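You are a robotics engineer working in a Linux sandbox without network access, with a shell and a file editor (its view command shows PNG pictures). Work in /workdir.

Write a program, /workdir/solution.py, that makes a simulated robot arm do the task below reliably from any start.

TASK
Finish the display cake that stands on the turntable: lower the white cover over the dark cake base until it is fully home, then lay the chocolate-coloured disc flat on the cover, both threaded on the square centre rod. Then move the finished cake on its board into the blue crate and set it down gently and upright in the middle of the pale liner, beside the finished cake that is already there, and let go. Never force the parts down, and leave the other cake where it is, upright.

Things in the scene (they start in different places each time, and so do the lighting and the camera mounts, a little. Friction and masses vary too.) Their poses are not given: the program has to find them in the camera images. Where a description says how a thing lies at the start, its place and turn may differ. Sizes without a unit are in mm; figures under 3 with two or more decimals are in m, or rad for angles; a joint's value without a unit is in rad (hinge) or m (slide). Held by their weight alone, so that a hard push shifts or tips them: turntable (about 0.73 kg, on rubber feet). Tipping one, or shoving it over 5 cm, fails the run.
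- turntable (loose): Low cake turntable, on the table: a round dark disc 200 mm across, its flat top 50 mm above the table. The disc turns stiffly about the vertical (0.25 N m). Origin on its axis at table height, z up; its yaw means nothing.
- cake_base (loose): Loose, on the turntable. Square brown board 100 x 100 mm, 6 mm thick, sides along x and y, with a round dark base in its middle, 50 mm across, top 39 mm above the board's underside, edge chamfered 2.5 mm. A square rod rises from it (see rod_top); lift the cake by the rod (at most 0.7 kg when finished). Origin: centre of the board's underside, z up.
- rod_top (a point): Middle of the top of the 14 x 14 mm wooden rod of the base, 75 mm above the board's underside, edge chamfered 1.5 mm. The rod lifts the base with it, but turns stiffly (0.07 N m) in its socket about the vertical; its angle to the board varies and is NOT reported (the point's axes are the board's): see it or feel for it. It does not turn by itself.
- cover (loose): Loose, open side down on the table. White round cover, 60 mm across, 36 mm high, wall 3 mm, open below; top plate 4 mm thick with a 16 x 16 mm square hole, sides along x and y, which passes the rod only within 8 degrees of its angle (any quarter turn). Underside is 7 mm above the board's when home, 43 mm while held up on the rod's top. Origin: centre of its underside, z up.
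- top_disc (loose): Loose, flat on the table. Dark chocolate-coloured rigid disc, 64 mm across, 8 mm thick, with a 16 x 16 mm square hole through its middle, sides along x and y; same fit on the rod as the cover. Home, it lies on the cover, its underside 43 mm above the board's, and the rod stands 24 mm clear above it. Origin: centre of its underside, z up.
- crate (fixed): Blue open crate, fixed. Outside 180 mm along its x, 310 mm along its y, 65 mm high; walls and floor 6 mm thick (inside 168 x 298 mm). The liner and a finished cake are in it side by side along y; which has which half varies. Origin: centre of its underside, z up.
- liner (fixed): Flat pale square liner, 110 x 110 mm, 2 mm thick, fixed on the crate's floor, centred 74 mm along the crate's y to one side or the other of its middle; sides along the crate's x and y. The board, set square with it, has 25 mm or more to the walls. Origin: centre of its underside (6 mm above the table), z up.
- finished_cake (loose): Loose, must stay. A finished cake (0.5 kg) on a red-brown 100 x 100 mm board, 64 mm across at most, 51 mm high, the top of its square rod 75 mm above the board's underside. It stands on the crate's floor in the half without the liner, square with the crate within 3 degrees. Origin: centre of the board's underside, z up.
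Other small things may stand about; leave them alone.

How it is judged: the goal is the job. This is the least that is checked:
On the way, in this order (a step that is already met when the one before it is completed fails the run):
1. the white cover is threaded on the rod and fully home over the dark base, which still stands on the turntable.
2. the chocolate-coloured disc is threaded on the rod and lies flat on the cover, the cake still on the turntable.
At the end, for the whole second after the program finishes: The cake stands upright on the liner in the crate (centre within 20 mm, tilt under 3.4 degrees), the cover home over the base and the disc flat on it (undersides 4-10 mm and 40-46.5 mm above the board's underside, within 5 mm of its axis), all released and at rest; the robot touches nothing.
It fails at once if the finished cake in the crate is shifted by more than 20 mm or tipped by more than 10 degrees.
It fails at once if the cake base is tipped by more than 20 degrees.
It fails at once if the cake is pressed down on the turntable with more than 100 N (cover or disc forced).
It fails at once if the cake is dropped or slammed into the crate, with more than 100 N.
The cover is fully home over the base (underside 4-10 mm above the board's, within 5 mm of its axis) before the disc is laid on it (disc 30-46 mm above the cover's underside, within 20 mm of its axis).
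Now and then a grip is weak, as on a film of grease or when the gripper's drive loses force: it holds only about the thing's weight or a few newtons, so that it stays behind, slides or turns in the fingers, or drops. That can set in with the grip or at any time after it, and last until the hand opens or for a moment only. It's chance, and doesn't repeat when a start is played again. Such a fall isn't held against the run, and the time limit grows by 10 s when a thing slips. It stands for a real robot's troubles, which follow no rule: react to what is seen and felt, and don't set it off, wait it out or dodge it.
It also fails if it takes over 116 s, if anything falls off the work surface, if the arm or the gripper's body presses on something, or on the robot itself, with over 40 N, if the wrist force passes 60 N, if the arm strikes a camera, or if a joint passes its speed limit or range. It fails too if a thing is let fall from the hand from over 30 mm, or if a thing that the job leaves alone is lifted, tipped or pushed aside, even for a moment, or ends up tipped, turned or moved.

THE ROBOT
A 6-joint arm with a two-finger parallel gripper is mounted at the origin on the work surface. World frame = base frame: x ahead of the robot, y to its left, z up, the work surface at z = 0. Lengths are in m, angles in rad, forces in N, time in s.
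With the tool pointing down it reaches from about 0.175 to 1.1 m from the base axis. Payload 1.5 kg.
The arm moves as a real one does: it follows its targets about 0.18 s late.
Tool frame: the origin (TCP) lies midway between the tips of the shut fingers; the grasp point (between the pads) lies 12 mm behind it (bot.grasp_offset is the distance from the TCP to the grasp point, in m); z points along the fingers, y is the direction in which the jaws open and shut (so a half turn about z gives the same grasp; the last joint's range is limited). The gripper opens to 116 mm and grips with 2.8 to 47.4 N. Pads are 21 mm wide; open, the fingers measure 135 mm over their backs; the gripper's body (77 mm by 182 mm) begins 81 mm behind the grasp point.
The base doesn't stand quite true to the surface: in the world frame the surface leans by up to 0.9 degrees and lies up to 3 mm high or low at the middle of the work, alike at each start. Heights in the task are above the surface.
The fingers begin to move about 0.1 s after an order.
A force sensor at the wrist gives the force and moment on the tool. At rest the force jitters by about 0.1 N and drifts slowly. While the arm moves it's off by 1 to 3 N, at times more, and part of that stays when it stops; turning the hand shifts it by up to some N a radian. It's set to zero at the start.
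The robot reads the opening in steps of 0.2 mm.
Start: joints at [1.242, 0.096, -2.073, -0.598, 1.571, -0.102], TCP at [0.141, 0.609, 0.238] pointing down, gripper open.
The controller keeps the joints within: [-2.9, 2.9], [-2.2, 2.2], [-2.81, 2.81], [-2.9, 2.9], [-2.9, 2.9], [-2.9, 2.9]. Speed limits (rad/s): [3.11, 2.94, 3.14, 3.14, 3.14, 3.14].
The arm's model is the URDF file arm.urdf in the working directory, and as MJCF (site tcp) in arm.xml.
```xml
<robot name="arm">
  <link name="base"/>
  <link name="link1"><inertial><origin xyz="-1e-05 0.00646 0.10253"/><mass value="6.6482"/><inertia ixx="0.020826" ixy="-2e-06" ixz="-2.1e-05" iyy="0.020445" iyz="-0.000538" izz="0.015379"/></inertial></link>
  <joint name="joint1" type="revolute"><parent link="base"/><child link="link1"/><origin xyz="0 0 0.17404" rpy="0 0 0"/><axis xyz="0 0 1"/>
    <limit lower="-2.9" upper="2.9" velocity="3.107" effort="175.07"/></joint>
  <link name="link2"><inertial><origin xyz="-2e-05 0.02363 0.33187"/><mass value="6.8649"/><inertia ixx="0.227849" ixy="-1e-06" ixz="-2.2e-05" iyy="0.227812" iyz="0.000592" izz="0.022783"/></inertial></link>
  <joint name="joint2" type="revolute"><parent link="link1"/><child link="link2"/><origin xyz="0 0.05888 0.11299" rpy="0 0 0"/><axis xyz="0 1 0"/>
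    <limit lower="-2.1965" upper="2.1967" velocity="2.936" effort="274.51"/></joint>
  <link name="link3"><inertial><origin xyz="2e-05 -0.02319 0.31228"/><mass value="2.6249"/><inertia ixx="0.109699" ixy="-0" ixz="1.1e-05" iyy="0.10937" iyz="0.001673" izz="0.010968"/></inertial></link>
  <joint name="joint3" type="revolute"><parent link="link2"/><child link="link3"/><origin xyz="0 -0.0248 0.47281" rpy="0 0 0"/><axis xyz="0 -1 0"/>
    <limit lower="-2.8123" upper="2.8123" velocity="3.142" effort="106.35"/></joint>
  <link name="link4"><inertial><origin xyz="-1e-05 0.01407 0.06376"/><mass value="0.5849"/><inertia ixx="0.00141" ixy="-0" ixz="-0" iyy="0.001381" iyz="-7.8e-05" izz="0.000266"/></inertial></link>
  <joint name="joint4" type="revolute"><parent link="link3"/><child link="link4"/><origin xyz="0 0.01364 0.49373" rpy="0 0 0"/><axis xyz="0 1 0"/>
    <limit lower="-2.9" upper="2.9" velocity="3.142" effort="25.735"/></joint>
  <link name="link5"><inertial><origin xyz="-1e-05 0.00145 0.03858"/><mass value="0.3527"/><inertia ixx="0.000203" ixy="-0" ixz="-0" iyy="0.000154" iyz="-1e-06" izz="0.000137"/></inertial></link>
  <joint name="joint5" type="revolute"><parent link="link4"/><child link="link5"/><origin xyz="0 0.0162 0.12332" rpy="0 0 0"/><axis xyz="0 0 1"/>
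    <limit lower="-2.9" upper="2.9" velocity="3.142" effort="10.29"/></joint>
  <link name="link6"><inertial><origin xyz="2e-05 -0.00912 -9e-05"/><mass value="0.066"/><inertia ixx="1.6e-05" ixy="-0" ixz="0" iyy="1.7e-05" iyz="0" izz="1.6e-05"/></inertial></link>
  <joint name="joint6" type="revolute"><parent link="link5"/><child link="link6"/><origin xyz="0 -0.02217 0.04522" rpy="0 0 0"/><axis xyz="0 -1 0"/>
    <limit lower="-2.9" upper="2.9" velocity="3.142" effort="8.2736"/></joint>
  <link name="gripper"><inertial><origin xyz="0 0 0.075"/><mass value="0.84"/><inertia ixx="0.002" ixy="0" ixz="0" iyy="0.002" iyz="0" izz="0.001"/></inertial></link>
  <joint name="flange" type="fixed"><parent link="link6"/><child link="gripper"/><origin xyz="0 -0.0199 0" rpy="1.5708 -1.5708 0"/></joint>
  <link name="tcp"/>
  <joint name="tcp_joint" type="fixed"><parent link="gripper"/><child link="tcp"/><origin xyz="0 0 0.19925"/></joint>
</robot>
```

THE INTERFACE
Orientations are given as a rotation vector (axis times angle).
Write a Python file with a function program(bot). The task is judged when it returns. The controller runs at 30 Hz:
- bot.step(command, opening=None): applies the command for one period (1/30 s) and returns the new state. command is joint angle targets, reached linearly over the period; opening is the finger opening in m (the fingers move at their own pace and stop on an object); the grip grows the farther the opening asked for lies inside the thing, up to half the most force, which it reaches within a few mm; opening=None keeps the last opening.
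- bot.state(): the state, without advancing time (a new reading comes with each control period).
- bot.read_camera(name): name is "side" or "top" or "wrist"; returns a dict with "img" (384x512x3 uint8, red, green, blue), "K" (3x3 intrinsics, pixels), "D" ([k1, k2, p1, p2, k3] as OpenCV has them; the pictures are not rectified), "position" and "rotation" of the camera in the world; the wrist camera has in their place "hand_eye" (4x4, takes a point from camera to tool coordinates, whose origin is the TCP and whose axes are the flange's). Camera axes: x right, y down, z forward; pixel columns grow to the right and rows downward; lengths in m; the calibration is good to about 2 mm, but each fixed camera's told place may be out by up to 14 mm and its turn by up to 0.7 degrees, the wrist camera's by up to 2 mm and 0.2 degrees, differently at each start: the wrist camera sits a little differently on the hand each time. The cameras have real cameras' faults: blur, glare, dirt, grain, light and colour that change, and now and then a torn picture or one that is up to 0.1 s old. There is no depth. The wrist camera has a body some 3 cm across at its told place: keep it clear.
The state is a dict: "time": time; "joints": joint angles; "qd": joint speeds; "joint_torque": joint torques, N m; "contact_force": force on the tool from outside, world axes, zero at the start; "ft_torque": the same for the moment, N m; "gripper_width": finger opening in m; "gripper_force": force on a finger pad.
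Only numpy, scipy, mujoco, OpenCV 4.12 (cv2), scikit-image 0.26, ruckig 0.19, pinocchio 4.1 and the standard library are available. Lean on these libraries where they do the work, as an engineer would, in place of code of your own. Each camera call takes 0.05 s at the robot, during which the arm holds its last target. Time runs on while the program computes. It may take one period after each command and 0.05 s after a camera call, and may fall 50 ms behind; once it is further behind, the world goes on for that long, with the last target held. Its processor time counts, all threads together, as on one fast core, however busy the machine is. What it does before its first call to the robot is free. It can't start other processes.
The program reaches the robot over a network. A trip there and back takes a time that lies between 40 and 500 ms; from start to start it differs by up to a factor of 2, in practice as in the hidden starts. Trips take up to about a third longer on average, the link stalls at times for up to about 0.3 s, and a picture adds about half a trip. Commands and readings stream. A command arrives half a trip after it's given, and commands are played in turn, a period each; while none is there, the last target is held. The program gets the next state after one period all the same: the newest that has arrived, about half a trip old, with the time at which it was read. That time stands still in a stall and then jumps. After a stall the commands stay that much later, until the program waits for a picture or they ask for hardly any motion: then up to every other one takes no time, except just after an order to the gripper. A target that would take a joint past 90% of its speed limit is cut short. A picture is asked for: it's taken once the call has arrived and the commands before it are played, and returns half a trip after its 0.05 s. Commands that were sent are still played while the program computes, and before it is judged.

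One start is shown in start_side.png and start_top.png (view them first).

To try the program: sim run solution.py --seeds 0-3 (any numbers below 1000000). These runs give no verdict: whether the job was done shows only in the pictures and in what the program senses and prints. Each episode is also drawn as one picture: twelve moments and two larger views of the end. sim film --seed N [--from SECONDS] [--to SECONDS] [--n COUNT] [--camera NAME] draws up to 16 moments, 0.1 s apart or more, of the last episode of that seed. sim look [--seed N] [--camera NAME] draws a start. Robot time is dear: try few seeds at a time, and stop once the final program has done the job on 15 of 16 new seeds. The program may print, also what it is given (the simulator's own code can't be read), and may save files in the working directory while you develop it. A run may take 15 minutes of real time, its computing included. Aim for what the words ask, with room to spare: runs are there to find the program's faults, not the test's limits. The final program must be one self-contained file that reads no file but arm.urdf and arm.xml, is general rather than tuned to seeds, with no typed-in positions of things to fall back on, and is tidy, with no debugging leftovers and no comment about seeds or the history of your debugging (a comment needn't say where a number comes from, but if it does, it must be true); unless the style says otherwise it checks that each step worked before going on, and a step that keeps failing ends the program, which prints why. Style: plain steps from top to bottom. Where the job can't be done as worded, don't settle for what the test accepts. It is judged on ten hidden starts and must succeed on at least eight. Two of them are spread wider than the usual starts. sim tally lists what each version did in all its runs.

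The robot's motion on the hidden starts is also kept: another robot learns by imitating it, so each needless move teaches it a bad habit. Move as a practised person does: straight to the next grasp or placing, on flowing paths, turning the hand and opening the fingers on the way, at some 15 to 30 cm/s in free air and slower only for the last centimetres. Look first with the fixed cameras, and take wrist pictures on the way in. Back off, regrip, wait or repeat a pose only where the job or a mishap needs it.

```bash
cd /workdir; ls -la; cat arm.xml; sim --help; nproc
```

View /workdir/start_side.png

View /workdir/start_top.png

```text
total 448
drwxr-xr-x  3 agent agent   4096 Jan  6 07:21 .
drwxr-xr-x 23 root  root    4096 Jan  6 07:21 ..
-rw-r--r--  1 agent agent   3054 Jan  1  1970 arm.urdf
-rw-r--r--  1 agent agent   2090 Jan  1  1970 arm.xml
drwxr-xr-x  2 agent agent   4096 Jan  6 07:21 pics
-rw-r--r--  1 agent agent 221313 Jan  1  1970 start_side.png
-rw-r--r--  1 agent agent 209824 Jan  1  1970 start_top.png
<mujoco model="arm">
  <compiler angle="radian" eulerseq="XYZ"/>
  <worldbody>
    <body name="link1" pos="0 0 0.17404" euler="0 0 0">
      <joint name="joint1" axis="0 0 1" range="-2.9 2.9" armature="6.71"/>
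      <inertial pos="-1e-05 0.00646 0.10253" mass="6.6482" fullinertia="0.020826 0.020445 0.015379 -2e-06 -2.1e-05 -0.000538"/>
      <body name="link2" pos="0 0.05888 0.11299" euler="0 0 0">
        <joint name="joint2" axis="0 1 0" range="-2.1965 2.1967" armature="11.4"/>
        <inertial pos="-2e-05 0.02363 0.33187" mass="6.8649" fullinertia="0.227849 0.227812 0.022783 -1e-06 -2.2e-05 0.000592"/>
        <body name="link3" pos="0 -0.0248 0.47281" euler="0 0 0">
          <joint name="joint3" axis="0 -1 0" range="-2.8123 2.8123" armature="3.74"/>
          <inertial pos="2e-05 -0.02319 0.31228" mass="2.6249" fullinertia="0.109699 0.10937 0.010968 -0 1.1e-05 0.001673"/>
          <body name="link4" pos="0 0.01364 0.49373" euler="0 0 0">
            <joint name="joint4" axis="0 1 0" range="-2.9 2.9" armature="0.238"/>
            <inertial pos="-1e-05 0.01407 0.06376" mass="0.5849" fullinertia="0.00141 0.001381 0.000266 -0 -0 -7.8e-05"/>
            <body name="link5" pos="0 0.0162 0.12332" euler="0 0 0">
              <joint name="joint5" axis="0 0 1" range="-2.9 2.9" armature="0.034"/>
              <inertial pos="-1e-05 0.00145 0.03858" mass="0.3527" fullinertia="0.000203 0.000154 0.000137 -0 -0 -1e-06"/>
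              <body name="link6" pos="0 -0.02217 0.04522" euler="0 0 0">
                <joint name="joint6" axis="0 -1 0" range="-2.9 2.9" armature="0.0198"/>
                <inertial pos="2e-05 -0.00912 -9e-05" mass="0.066" fullinertia="1.6e-05 1.7e-05 1.6e-05 -0 0 0"/>
                <body name="gripper" pos="0 -0.0199 0" euler="1.5708 -1.5708 0">
                  <inertial pos="0 0 0.075" mass="0.84" diaginertia="0.002 0.002 0.001"/>
                  <site name="tcp" pos="0 0 0.19925"/>
                </body>
              </body>
            </body>
          </body>
        </body>
      </body>
    </body>
  </worldbody>
</mujoco>usage: sim [-h] {run,look,film,tally} ...

positional arguments:
  {run,look,film,tally}

options:
  -h, --help            show this help message and exit
4
```

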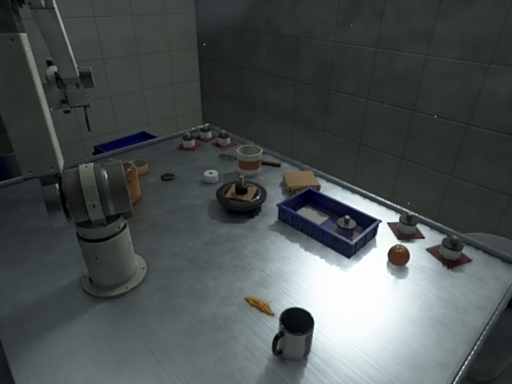

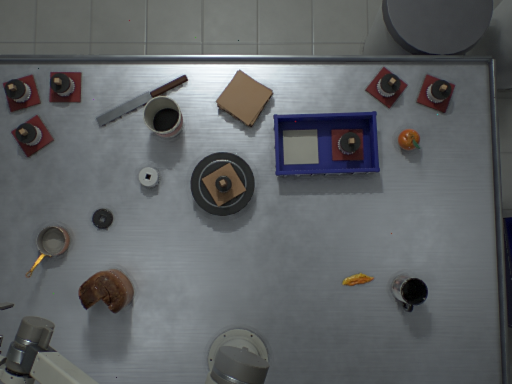

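```bash
cd /workdir; for c in run look film tally; do sim $c --help; done; ls pics; cat arm.urdf | head -5; python -V; which sim; python -c "import matplotlib"
```

```bash
cd /workdir; for s in 0 1 2 3; do sim look --seed $s; done; sim look --seed 0 --camera wrist; ls pics
```

```text
usage: sim run [-h] [--seeds SEEDS] [--film] program

positional arguments:
  program

options:
  -h, --help     show this help message and exit
  --seeds SEEDS
  --film
usage: sim look [-h] [--seed SEED] [--camera CAMERA]

options:
  -h, --help       show this help message and exit
  --seed SEED
  --camera CAMERA
usage: sim film [-h] [--seed SEED] [--from START] [--to STOP] [--n N]
                [--camera CAMERA]

options:
  -h, --help       show this help message and exit
  --seed SEED
  --from START
  --to STOP
  --n N
  --camera CAMERA
usage: sim tally [-h] [program]

positional arguments:
  program

options:
  -h, --help  show this help message and exit
<robot name="arm">
  <link name="base"/>
  <link name="link1"><inertial><origin xyz="-1e-05 0.00646 0.10253"/><mass value="6.6482"/><inertia ixx="0.020826" ixy="-2e-06" ixz="-2.1e-05" iyy="0.020445" iyz="-0.000538" izz="0.015379"/></inertial></link>
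  <joint name="joint1" type="revolute"><parent link="base"/><child link="link1"/><origin xyz="0 0 0.17404" rpy="0 0 0"/><axis xyz="0 0 1"/>
    <limit lower="-2.9" upper="2.9" velocity="3.107" effort="175.07"/></joint>
Python 3.13.15
/bin/sim
Traceback (most recent call last):
  File "<string>", line 1, in <module>
    import matplotlib
ModuleNotFoundError: No module named 'matplotlib'
```

```text
picture: /workdir/pics/look_1.png
picture: /workdir/pics/look_2.png
picture: /workdir/pics/look_3.png
picture: /workdir/pics/look_4.png
picture: /workdir/pics/look_5.png
look_1.png
look_2.png
look_3.png
look_4.png
look_5.png
```

View /workdir/pics/look_1.png

View /workdir/pics/look_2.png

View /workdir/pics/look_3.png

View /workdir/pics/look_5.png

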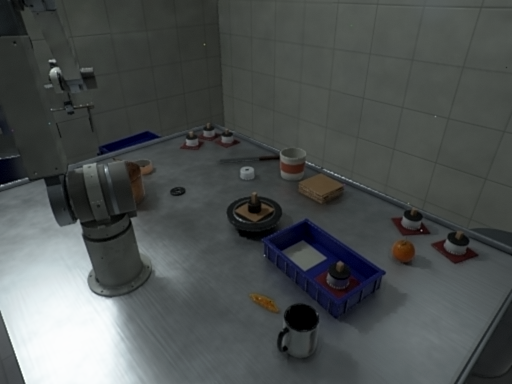

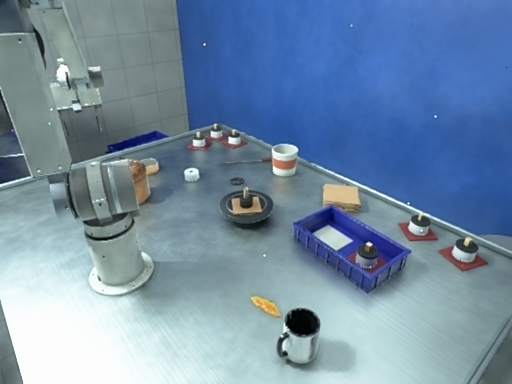

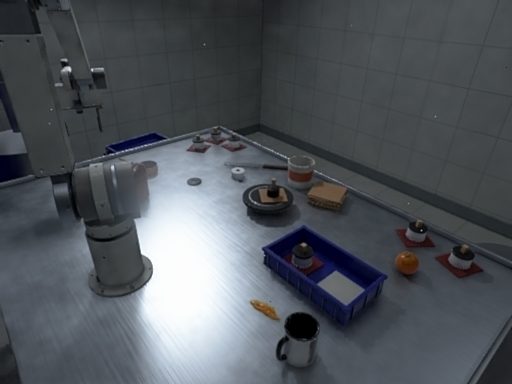

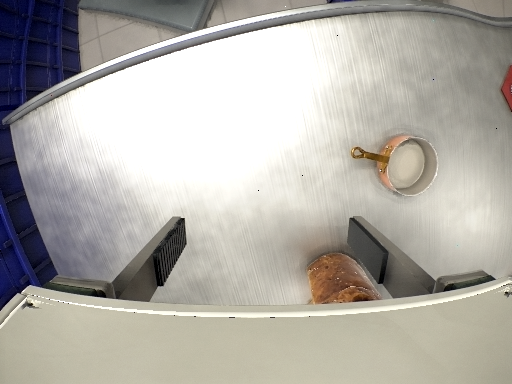

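```bash
cd /workdir; mkdir -p data dev; cat > dev/cap.py <<'E'
import numpy as np, pickle, time, os
def program(bot):
    np.set_printoptions(precision=4,suppress=True)
    s=bot.state(); print(s, bot.grasp_offset, [a for a in dir(bot) if not a.startswith('_')])
    out={}
    for n in ['top','side','wrist']:
        c=bot.read_camera(n); out[n]=c
        print(n,{k:v for k,v in c.items() if k!='img'}, bot.state()['time'])
    out['top2']=bot.read_camera('top')
    out['state']=bot.state()
    pickle.dump(out,open('/workdir/data/cap_%d.pkl'%(time.time()*1000),'wb'))
E
sim run dev/cap.py --seeds 0-1; ls data
```

```bash
cd /workdir; for s in $(seq 0 15); do sim look --seed $s --camera top; done; ls pics
```

```text
seed 0: ran (2.63 s)
  peaks (forces smoothed over 0.04 s; joint_speed as a share of its limit): {'wrist_N': 0.02, 'joint_speed': 0.0}
  printed:
    {'time': 0.0, 'joints': array([ 1.2415,  0.096 , -2.0738, -0.5975,  1.5708, -0.1025]), 'qd': array([ 0.0008, -0.0004, -0.0013,  0.0001, -0.0014, -0.0004]), 'joint_torque': array([  0.0126, -28.9296,  16.2831,  -2.4165,  -0.0161,   0.0235]), 'contact_force': array([0., 0., 0.]), 'ft_torque': array([-0.0001, -0.0012,  0.0007]), 'gripper_force': 0.0, 'gripper_width': 0.116083} 0.0115 ['MotionError', 'grasp_offset', 'read_camera', 'state', 'step']
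    top {'K': array([[488.384 ,   0.    , 255.1587],
           [  0.    , 488.16  , 190.4653],
           [  0.    ,   0.    ,   1.    ]]), 'D': array([0., 0., 0., 0., 0.]), 'position': array([ 0.3704, -0.0676,  1.537 ]), 'rotation': array([-2.1726,  2.1621, -0.09  ])} 0.225
    side {'K': array([[350.6773,   0.    , 255.5   ],
           [  0.    , 350.6773, 191.5   ],
           [  0.    ,   0.    ,   1.    ]]), 'D': array([-0.05,  0.06,  0.  ,  0.  ,  0.  ]), 'position': array([-0.212 , -0.8585,  0.7333]), 'rotation': array([-1.9873,  0.7889, -0.4117])} 0.55
    wrist {'K': array([[272.152,   0.   , 255.5  ],
           [  0.   , 271.784, 191.5  ],
           [  0.   ,   0.   ,   1.   ]]), 'D': array([-0.1905,  0.02  ,  0.    ,  0.    ,  0.    ]), 'hand_eye': array([[ 0.    , -0.9707, -0.2402,  0.0723],
           [ 1.    , -0.0003,  0.0013, -0.0077],
           [-0.0013, -0.2402,  0.9707, -0.1794],
           [ 0.    ,  0.    ,  0.    ,  1.    ]])} 0.9083
seed 1: ran (2.7 s)
  peaks (forces smoothed over 0.04 s; joint_speed as a share of its limit): {'wrist_N': 0.02, 'joint_speed': 0.0}
  printed:
    {'time': 0.0, 'joints': array([ 1.2415,  0.096 , -2.0738, -0.5975,  1.5708, -0.1025]), 'qd': array([-0.0002,  0.0003, -0.0011,  0.0007,  0.0014,  0.0009]), 'joint_torque': array([  0.0254, -29.0065,  16.3121,  -2.4078,   0.0487,   0.0546]), 'contact_force': array([0., 0., 0.]), 'ft_torque': array([0.0139, 0.0093, 0.0052]), 'gripper_force': 0.0, 'gripper_width': 0.116083} 0.0115 ['MotionError', 'grasp_offset', 'read_camera', 'state', 'step']
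    top {'K': array([[488.384 ,   0.    , 255.1587],
           [  0.    , 488.16  , 190.4653],
           [  0.    ,   0.    ,   1.    ]]), 'D': array([0., 0., 0., 0., 0.]), 'position': array([ 0.3599, -0.0436,  1.5128]), 'rotation': array([-2.1883,  2.1561, -0.1103])} 0.2417
    side {'K': array([[350.6773,   0.    , 255.5   ],
           [  0.    , 350.6773, 191.5   ],
           [  0.    ,   0.    ,   1.    ]]), 'D': array([-0.05,  0.06,  0.  ,  0.  ,  0.  ]), 'position': array([-0.1953, -0.8618,  0.73  ]), 'rotation': array([-1.9959,  0.7539, -0.4086])} 0.5417
    wrist {'K': array([[272.152,   0.   , 255.5  ],
           [  0.   , 271.784, 191.5  ],
           [  0.   ,   0.   ,   1.   ]]), 'D': array([-0.1905,  0.02  ,  0.    ,  0.    ,  0.    ]), 'hand_eye': array([[ 0.    , -0.9707, -0.2402,  0.0723],
           [ 1.    , -0.0003,  0.0013, -0.0077],
           [-0.0013, -0.2402,  0.9707, -0.1794],
           [ 0.    ,  0.    ,  0.    ,  1.    ]])} 0.9583
2 run
cap_1799220158730.pkl
cap_1799220159022.pkl
```

```text
picture: /workdir/pics/look_6.png
picture: /workdir/pics/look_7.png
picture: /workdir/pics/look_8.png
picture: /workdir/pics/look_9.png
picture: /workdir/pics/look_10.png
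picture: /workdir/pics/look_11.png
picture: /workdir/pics/look_12.png
picture: /workdir/pics/look_13.png
picture: /workdir/pics/look_14.png
picture: /workdir/pics/look_15.png
picture: /workdir/pics/look_16.png
picture: /workdir/pics/look_17.png
picture: /workdir/pics/look_18.png
picture: /workdir/pics/look_19.png
picture: /workdir/pics/look_20.png
picture: /workdir/pics/look_21.png
look_1.png
look_10.png
look_11.png
look_12.png
look_13.png
look_14.png
look_15.png
look_16.png
look_17.png
look_18.png
look_19.png
look_2.png
look_20.png
look_21.png
look_3.png
look_4.png
look_5.png
look_6.png
look_7.png
look_8.png
look_9.png
```

```bash
cd /workdir; python -c "
import cv2,numpy as np
ims=[cv2.imread(f'pics/look_{i}.png') for i in range(6,22)]
for k in range(2):
  a=ims[8*k:8*k+8]
  cv2.imwrite(f'dev/m{k}.png',np.vstack([np.hstack(a[3*r:3*r+3]+[a[0]*0]*(r==2)) for r in range(3)]))
"
```

View /workdir/dev/m0.png

View /workdir/dev/m1.png

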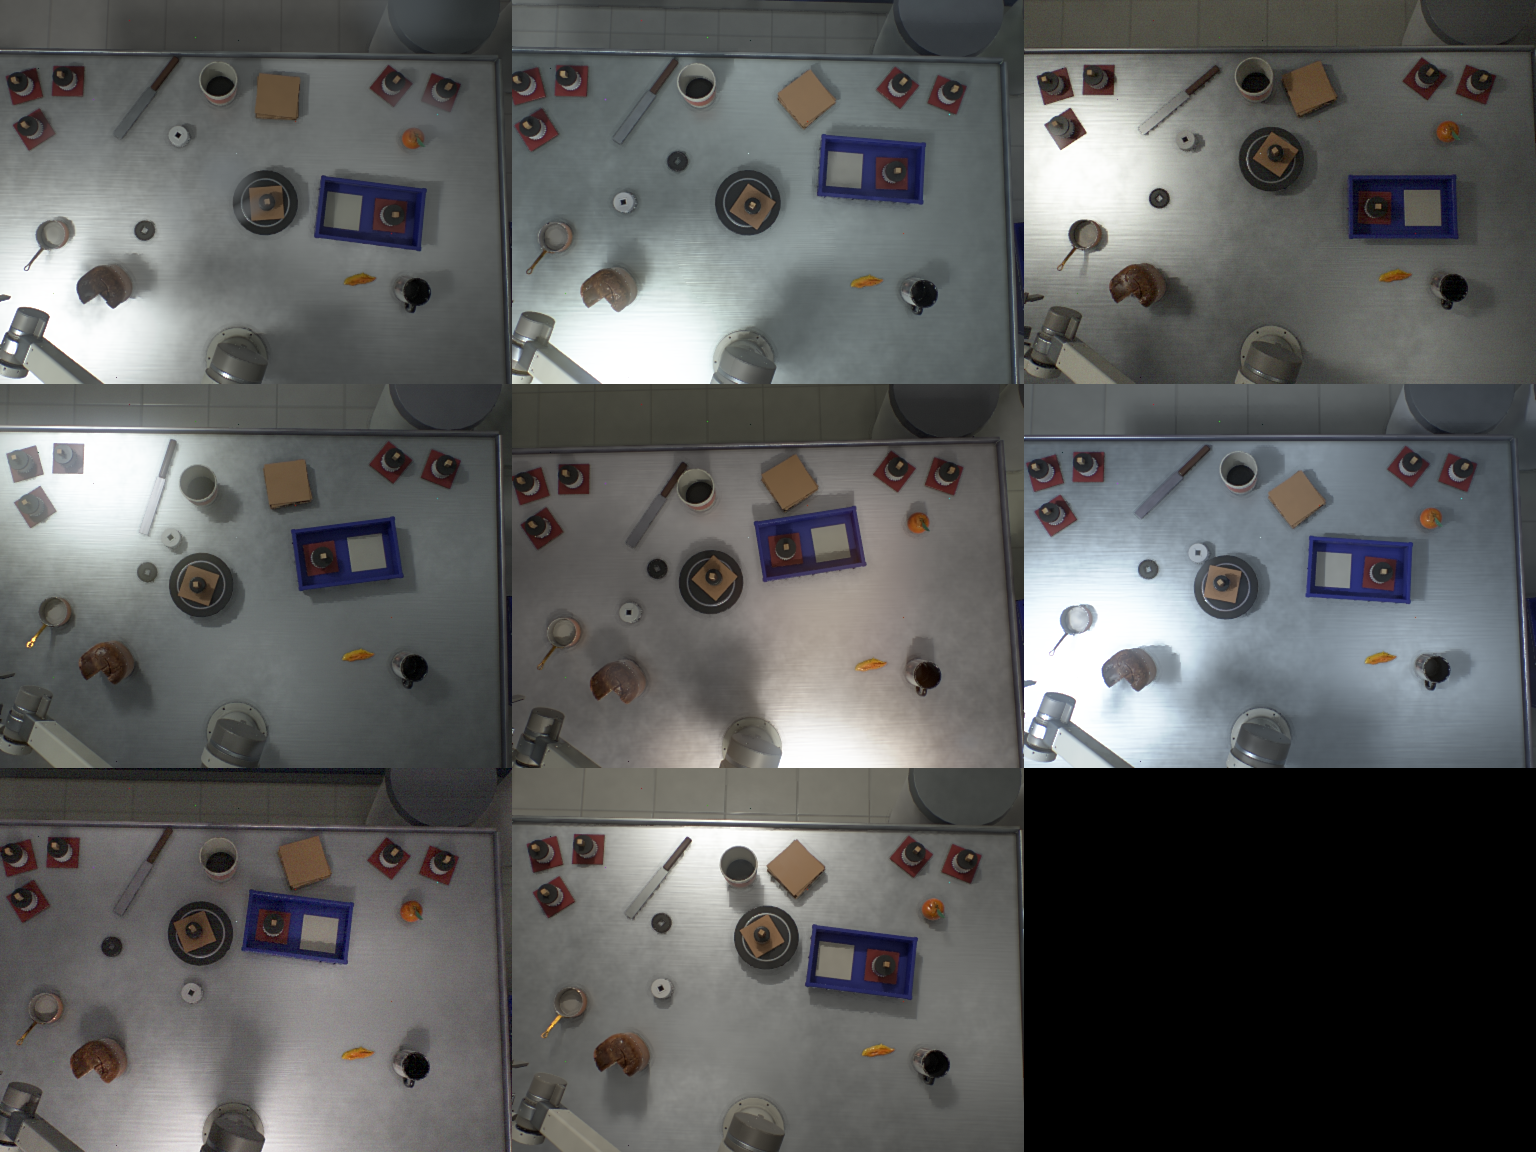

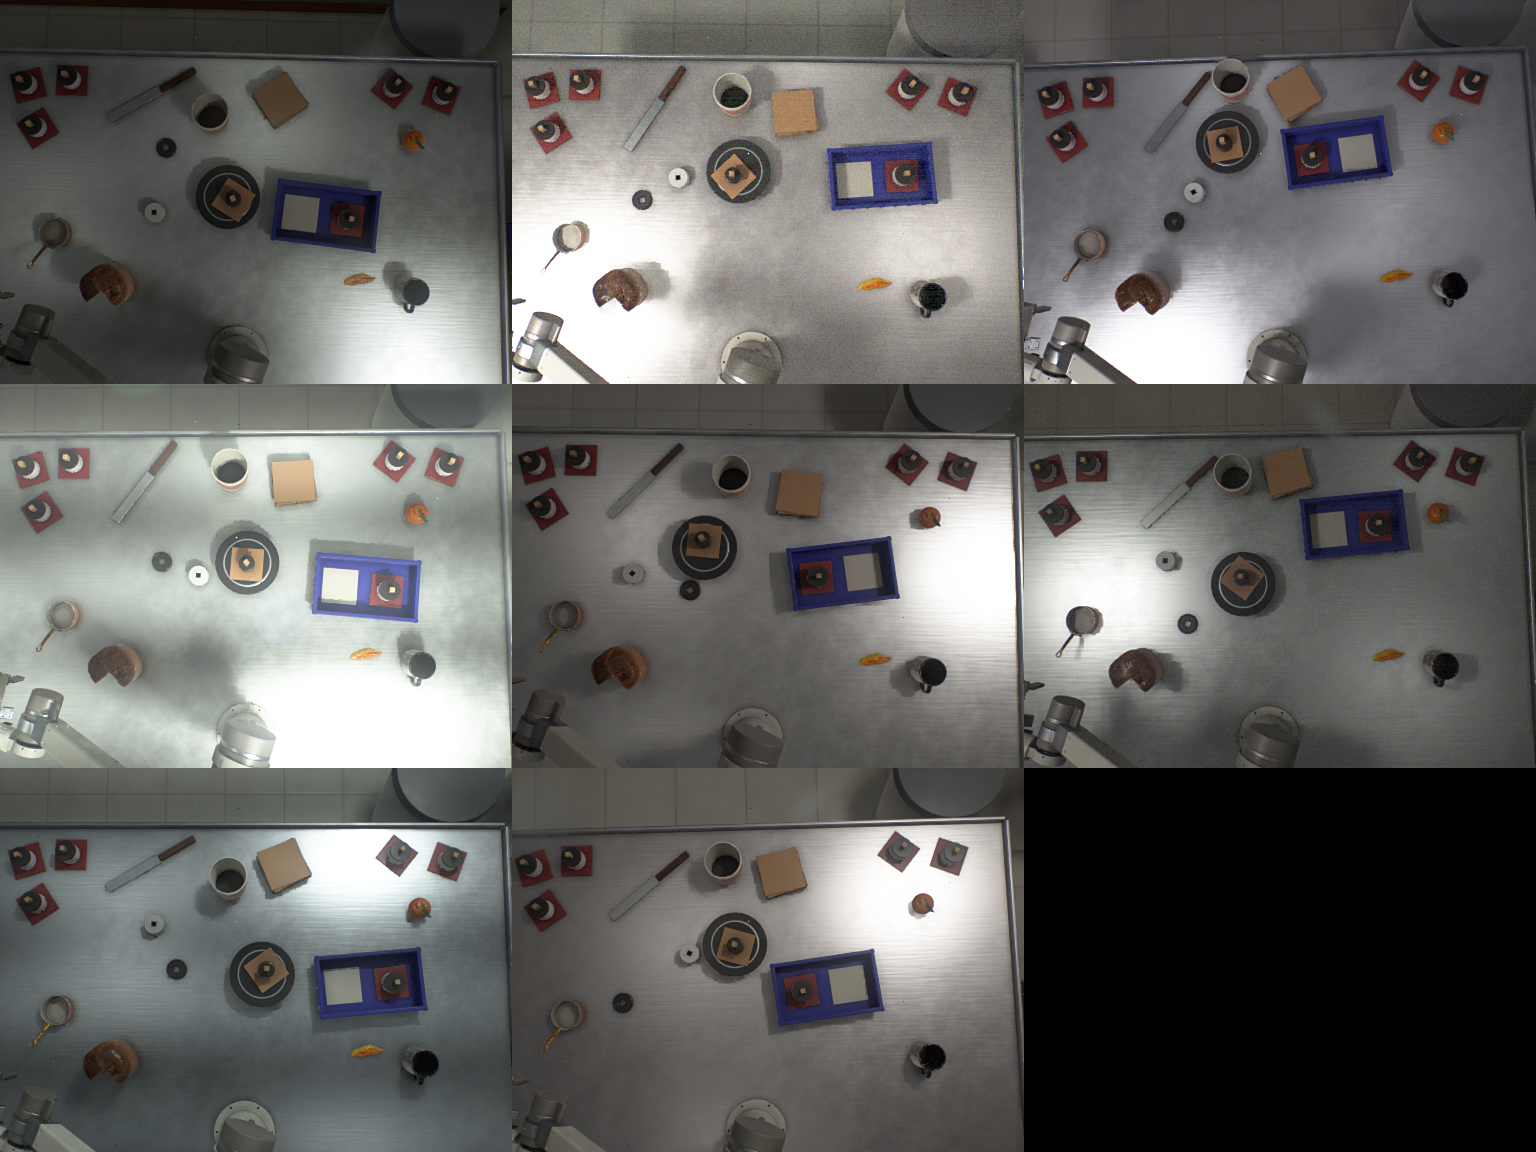

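```bash
cd /workdir; mkdir -p data/top; for i in $(seq 0 15); do cp pics/look_$((i+6)).png data/top/$i.png; done; time (for s in $(seq 16 79); do p=$(sim look --seed $s --camera top | awk '{print $2}'); mv $p data/top/$s.png; done); ls data/top | wc -l
python -c "
import cv2,numpy as np
ims=[cv2.imread(f'data/top/{i}.png')[50:290,80:450] for i in range(16,80)]
for k in range(2):
  a=ims[32*k:32*k+30]
  cv2.imwrite(f'dev/m{k}.png',np.vstack([np.hstack(a[5*r:5*r+5]) for r in range(6)]))
"
```

View /workdir/dev/m0.png

```text
80

real	4m20.017s
user	0m2.766s
sys	0m0.697s
```

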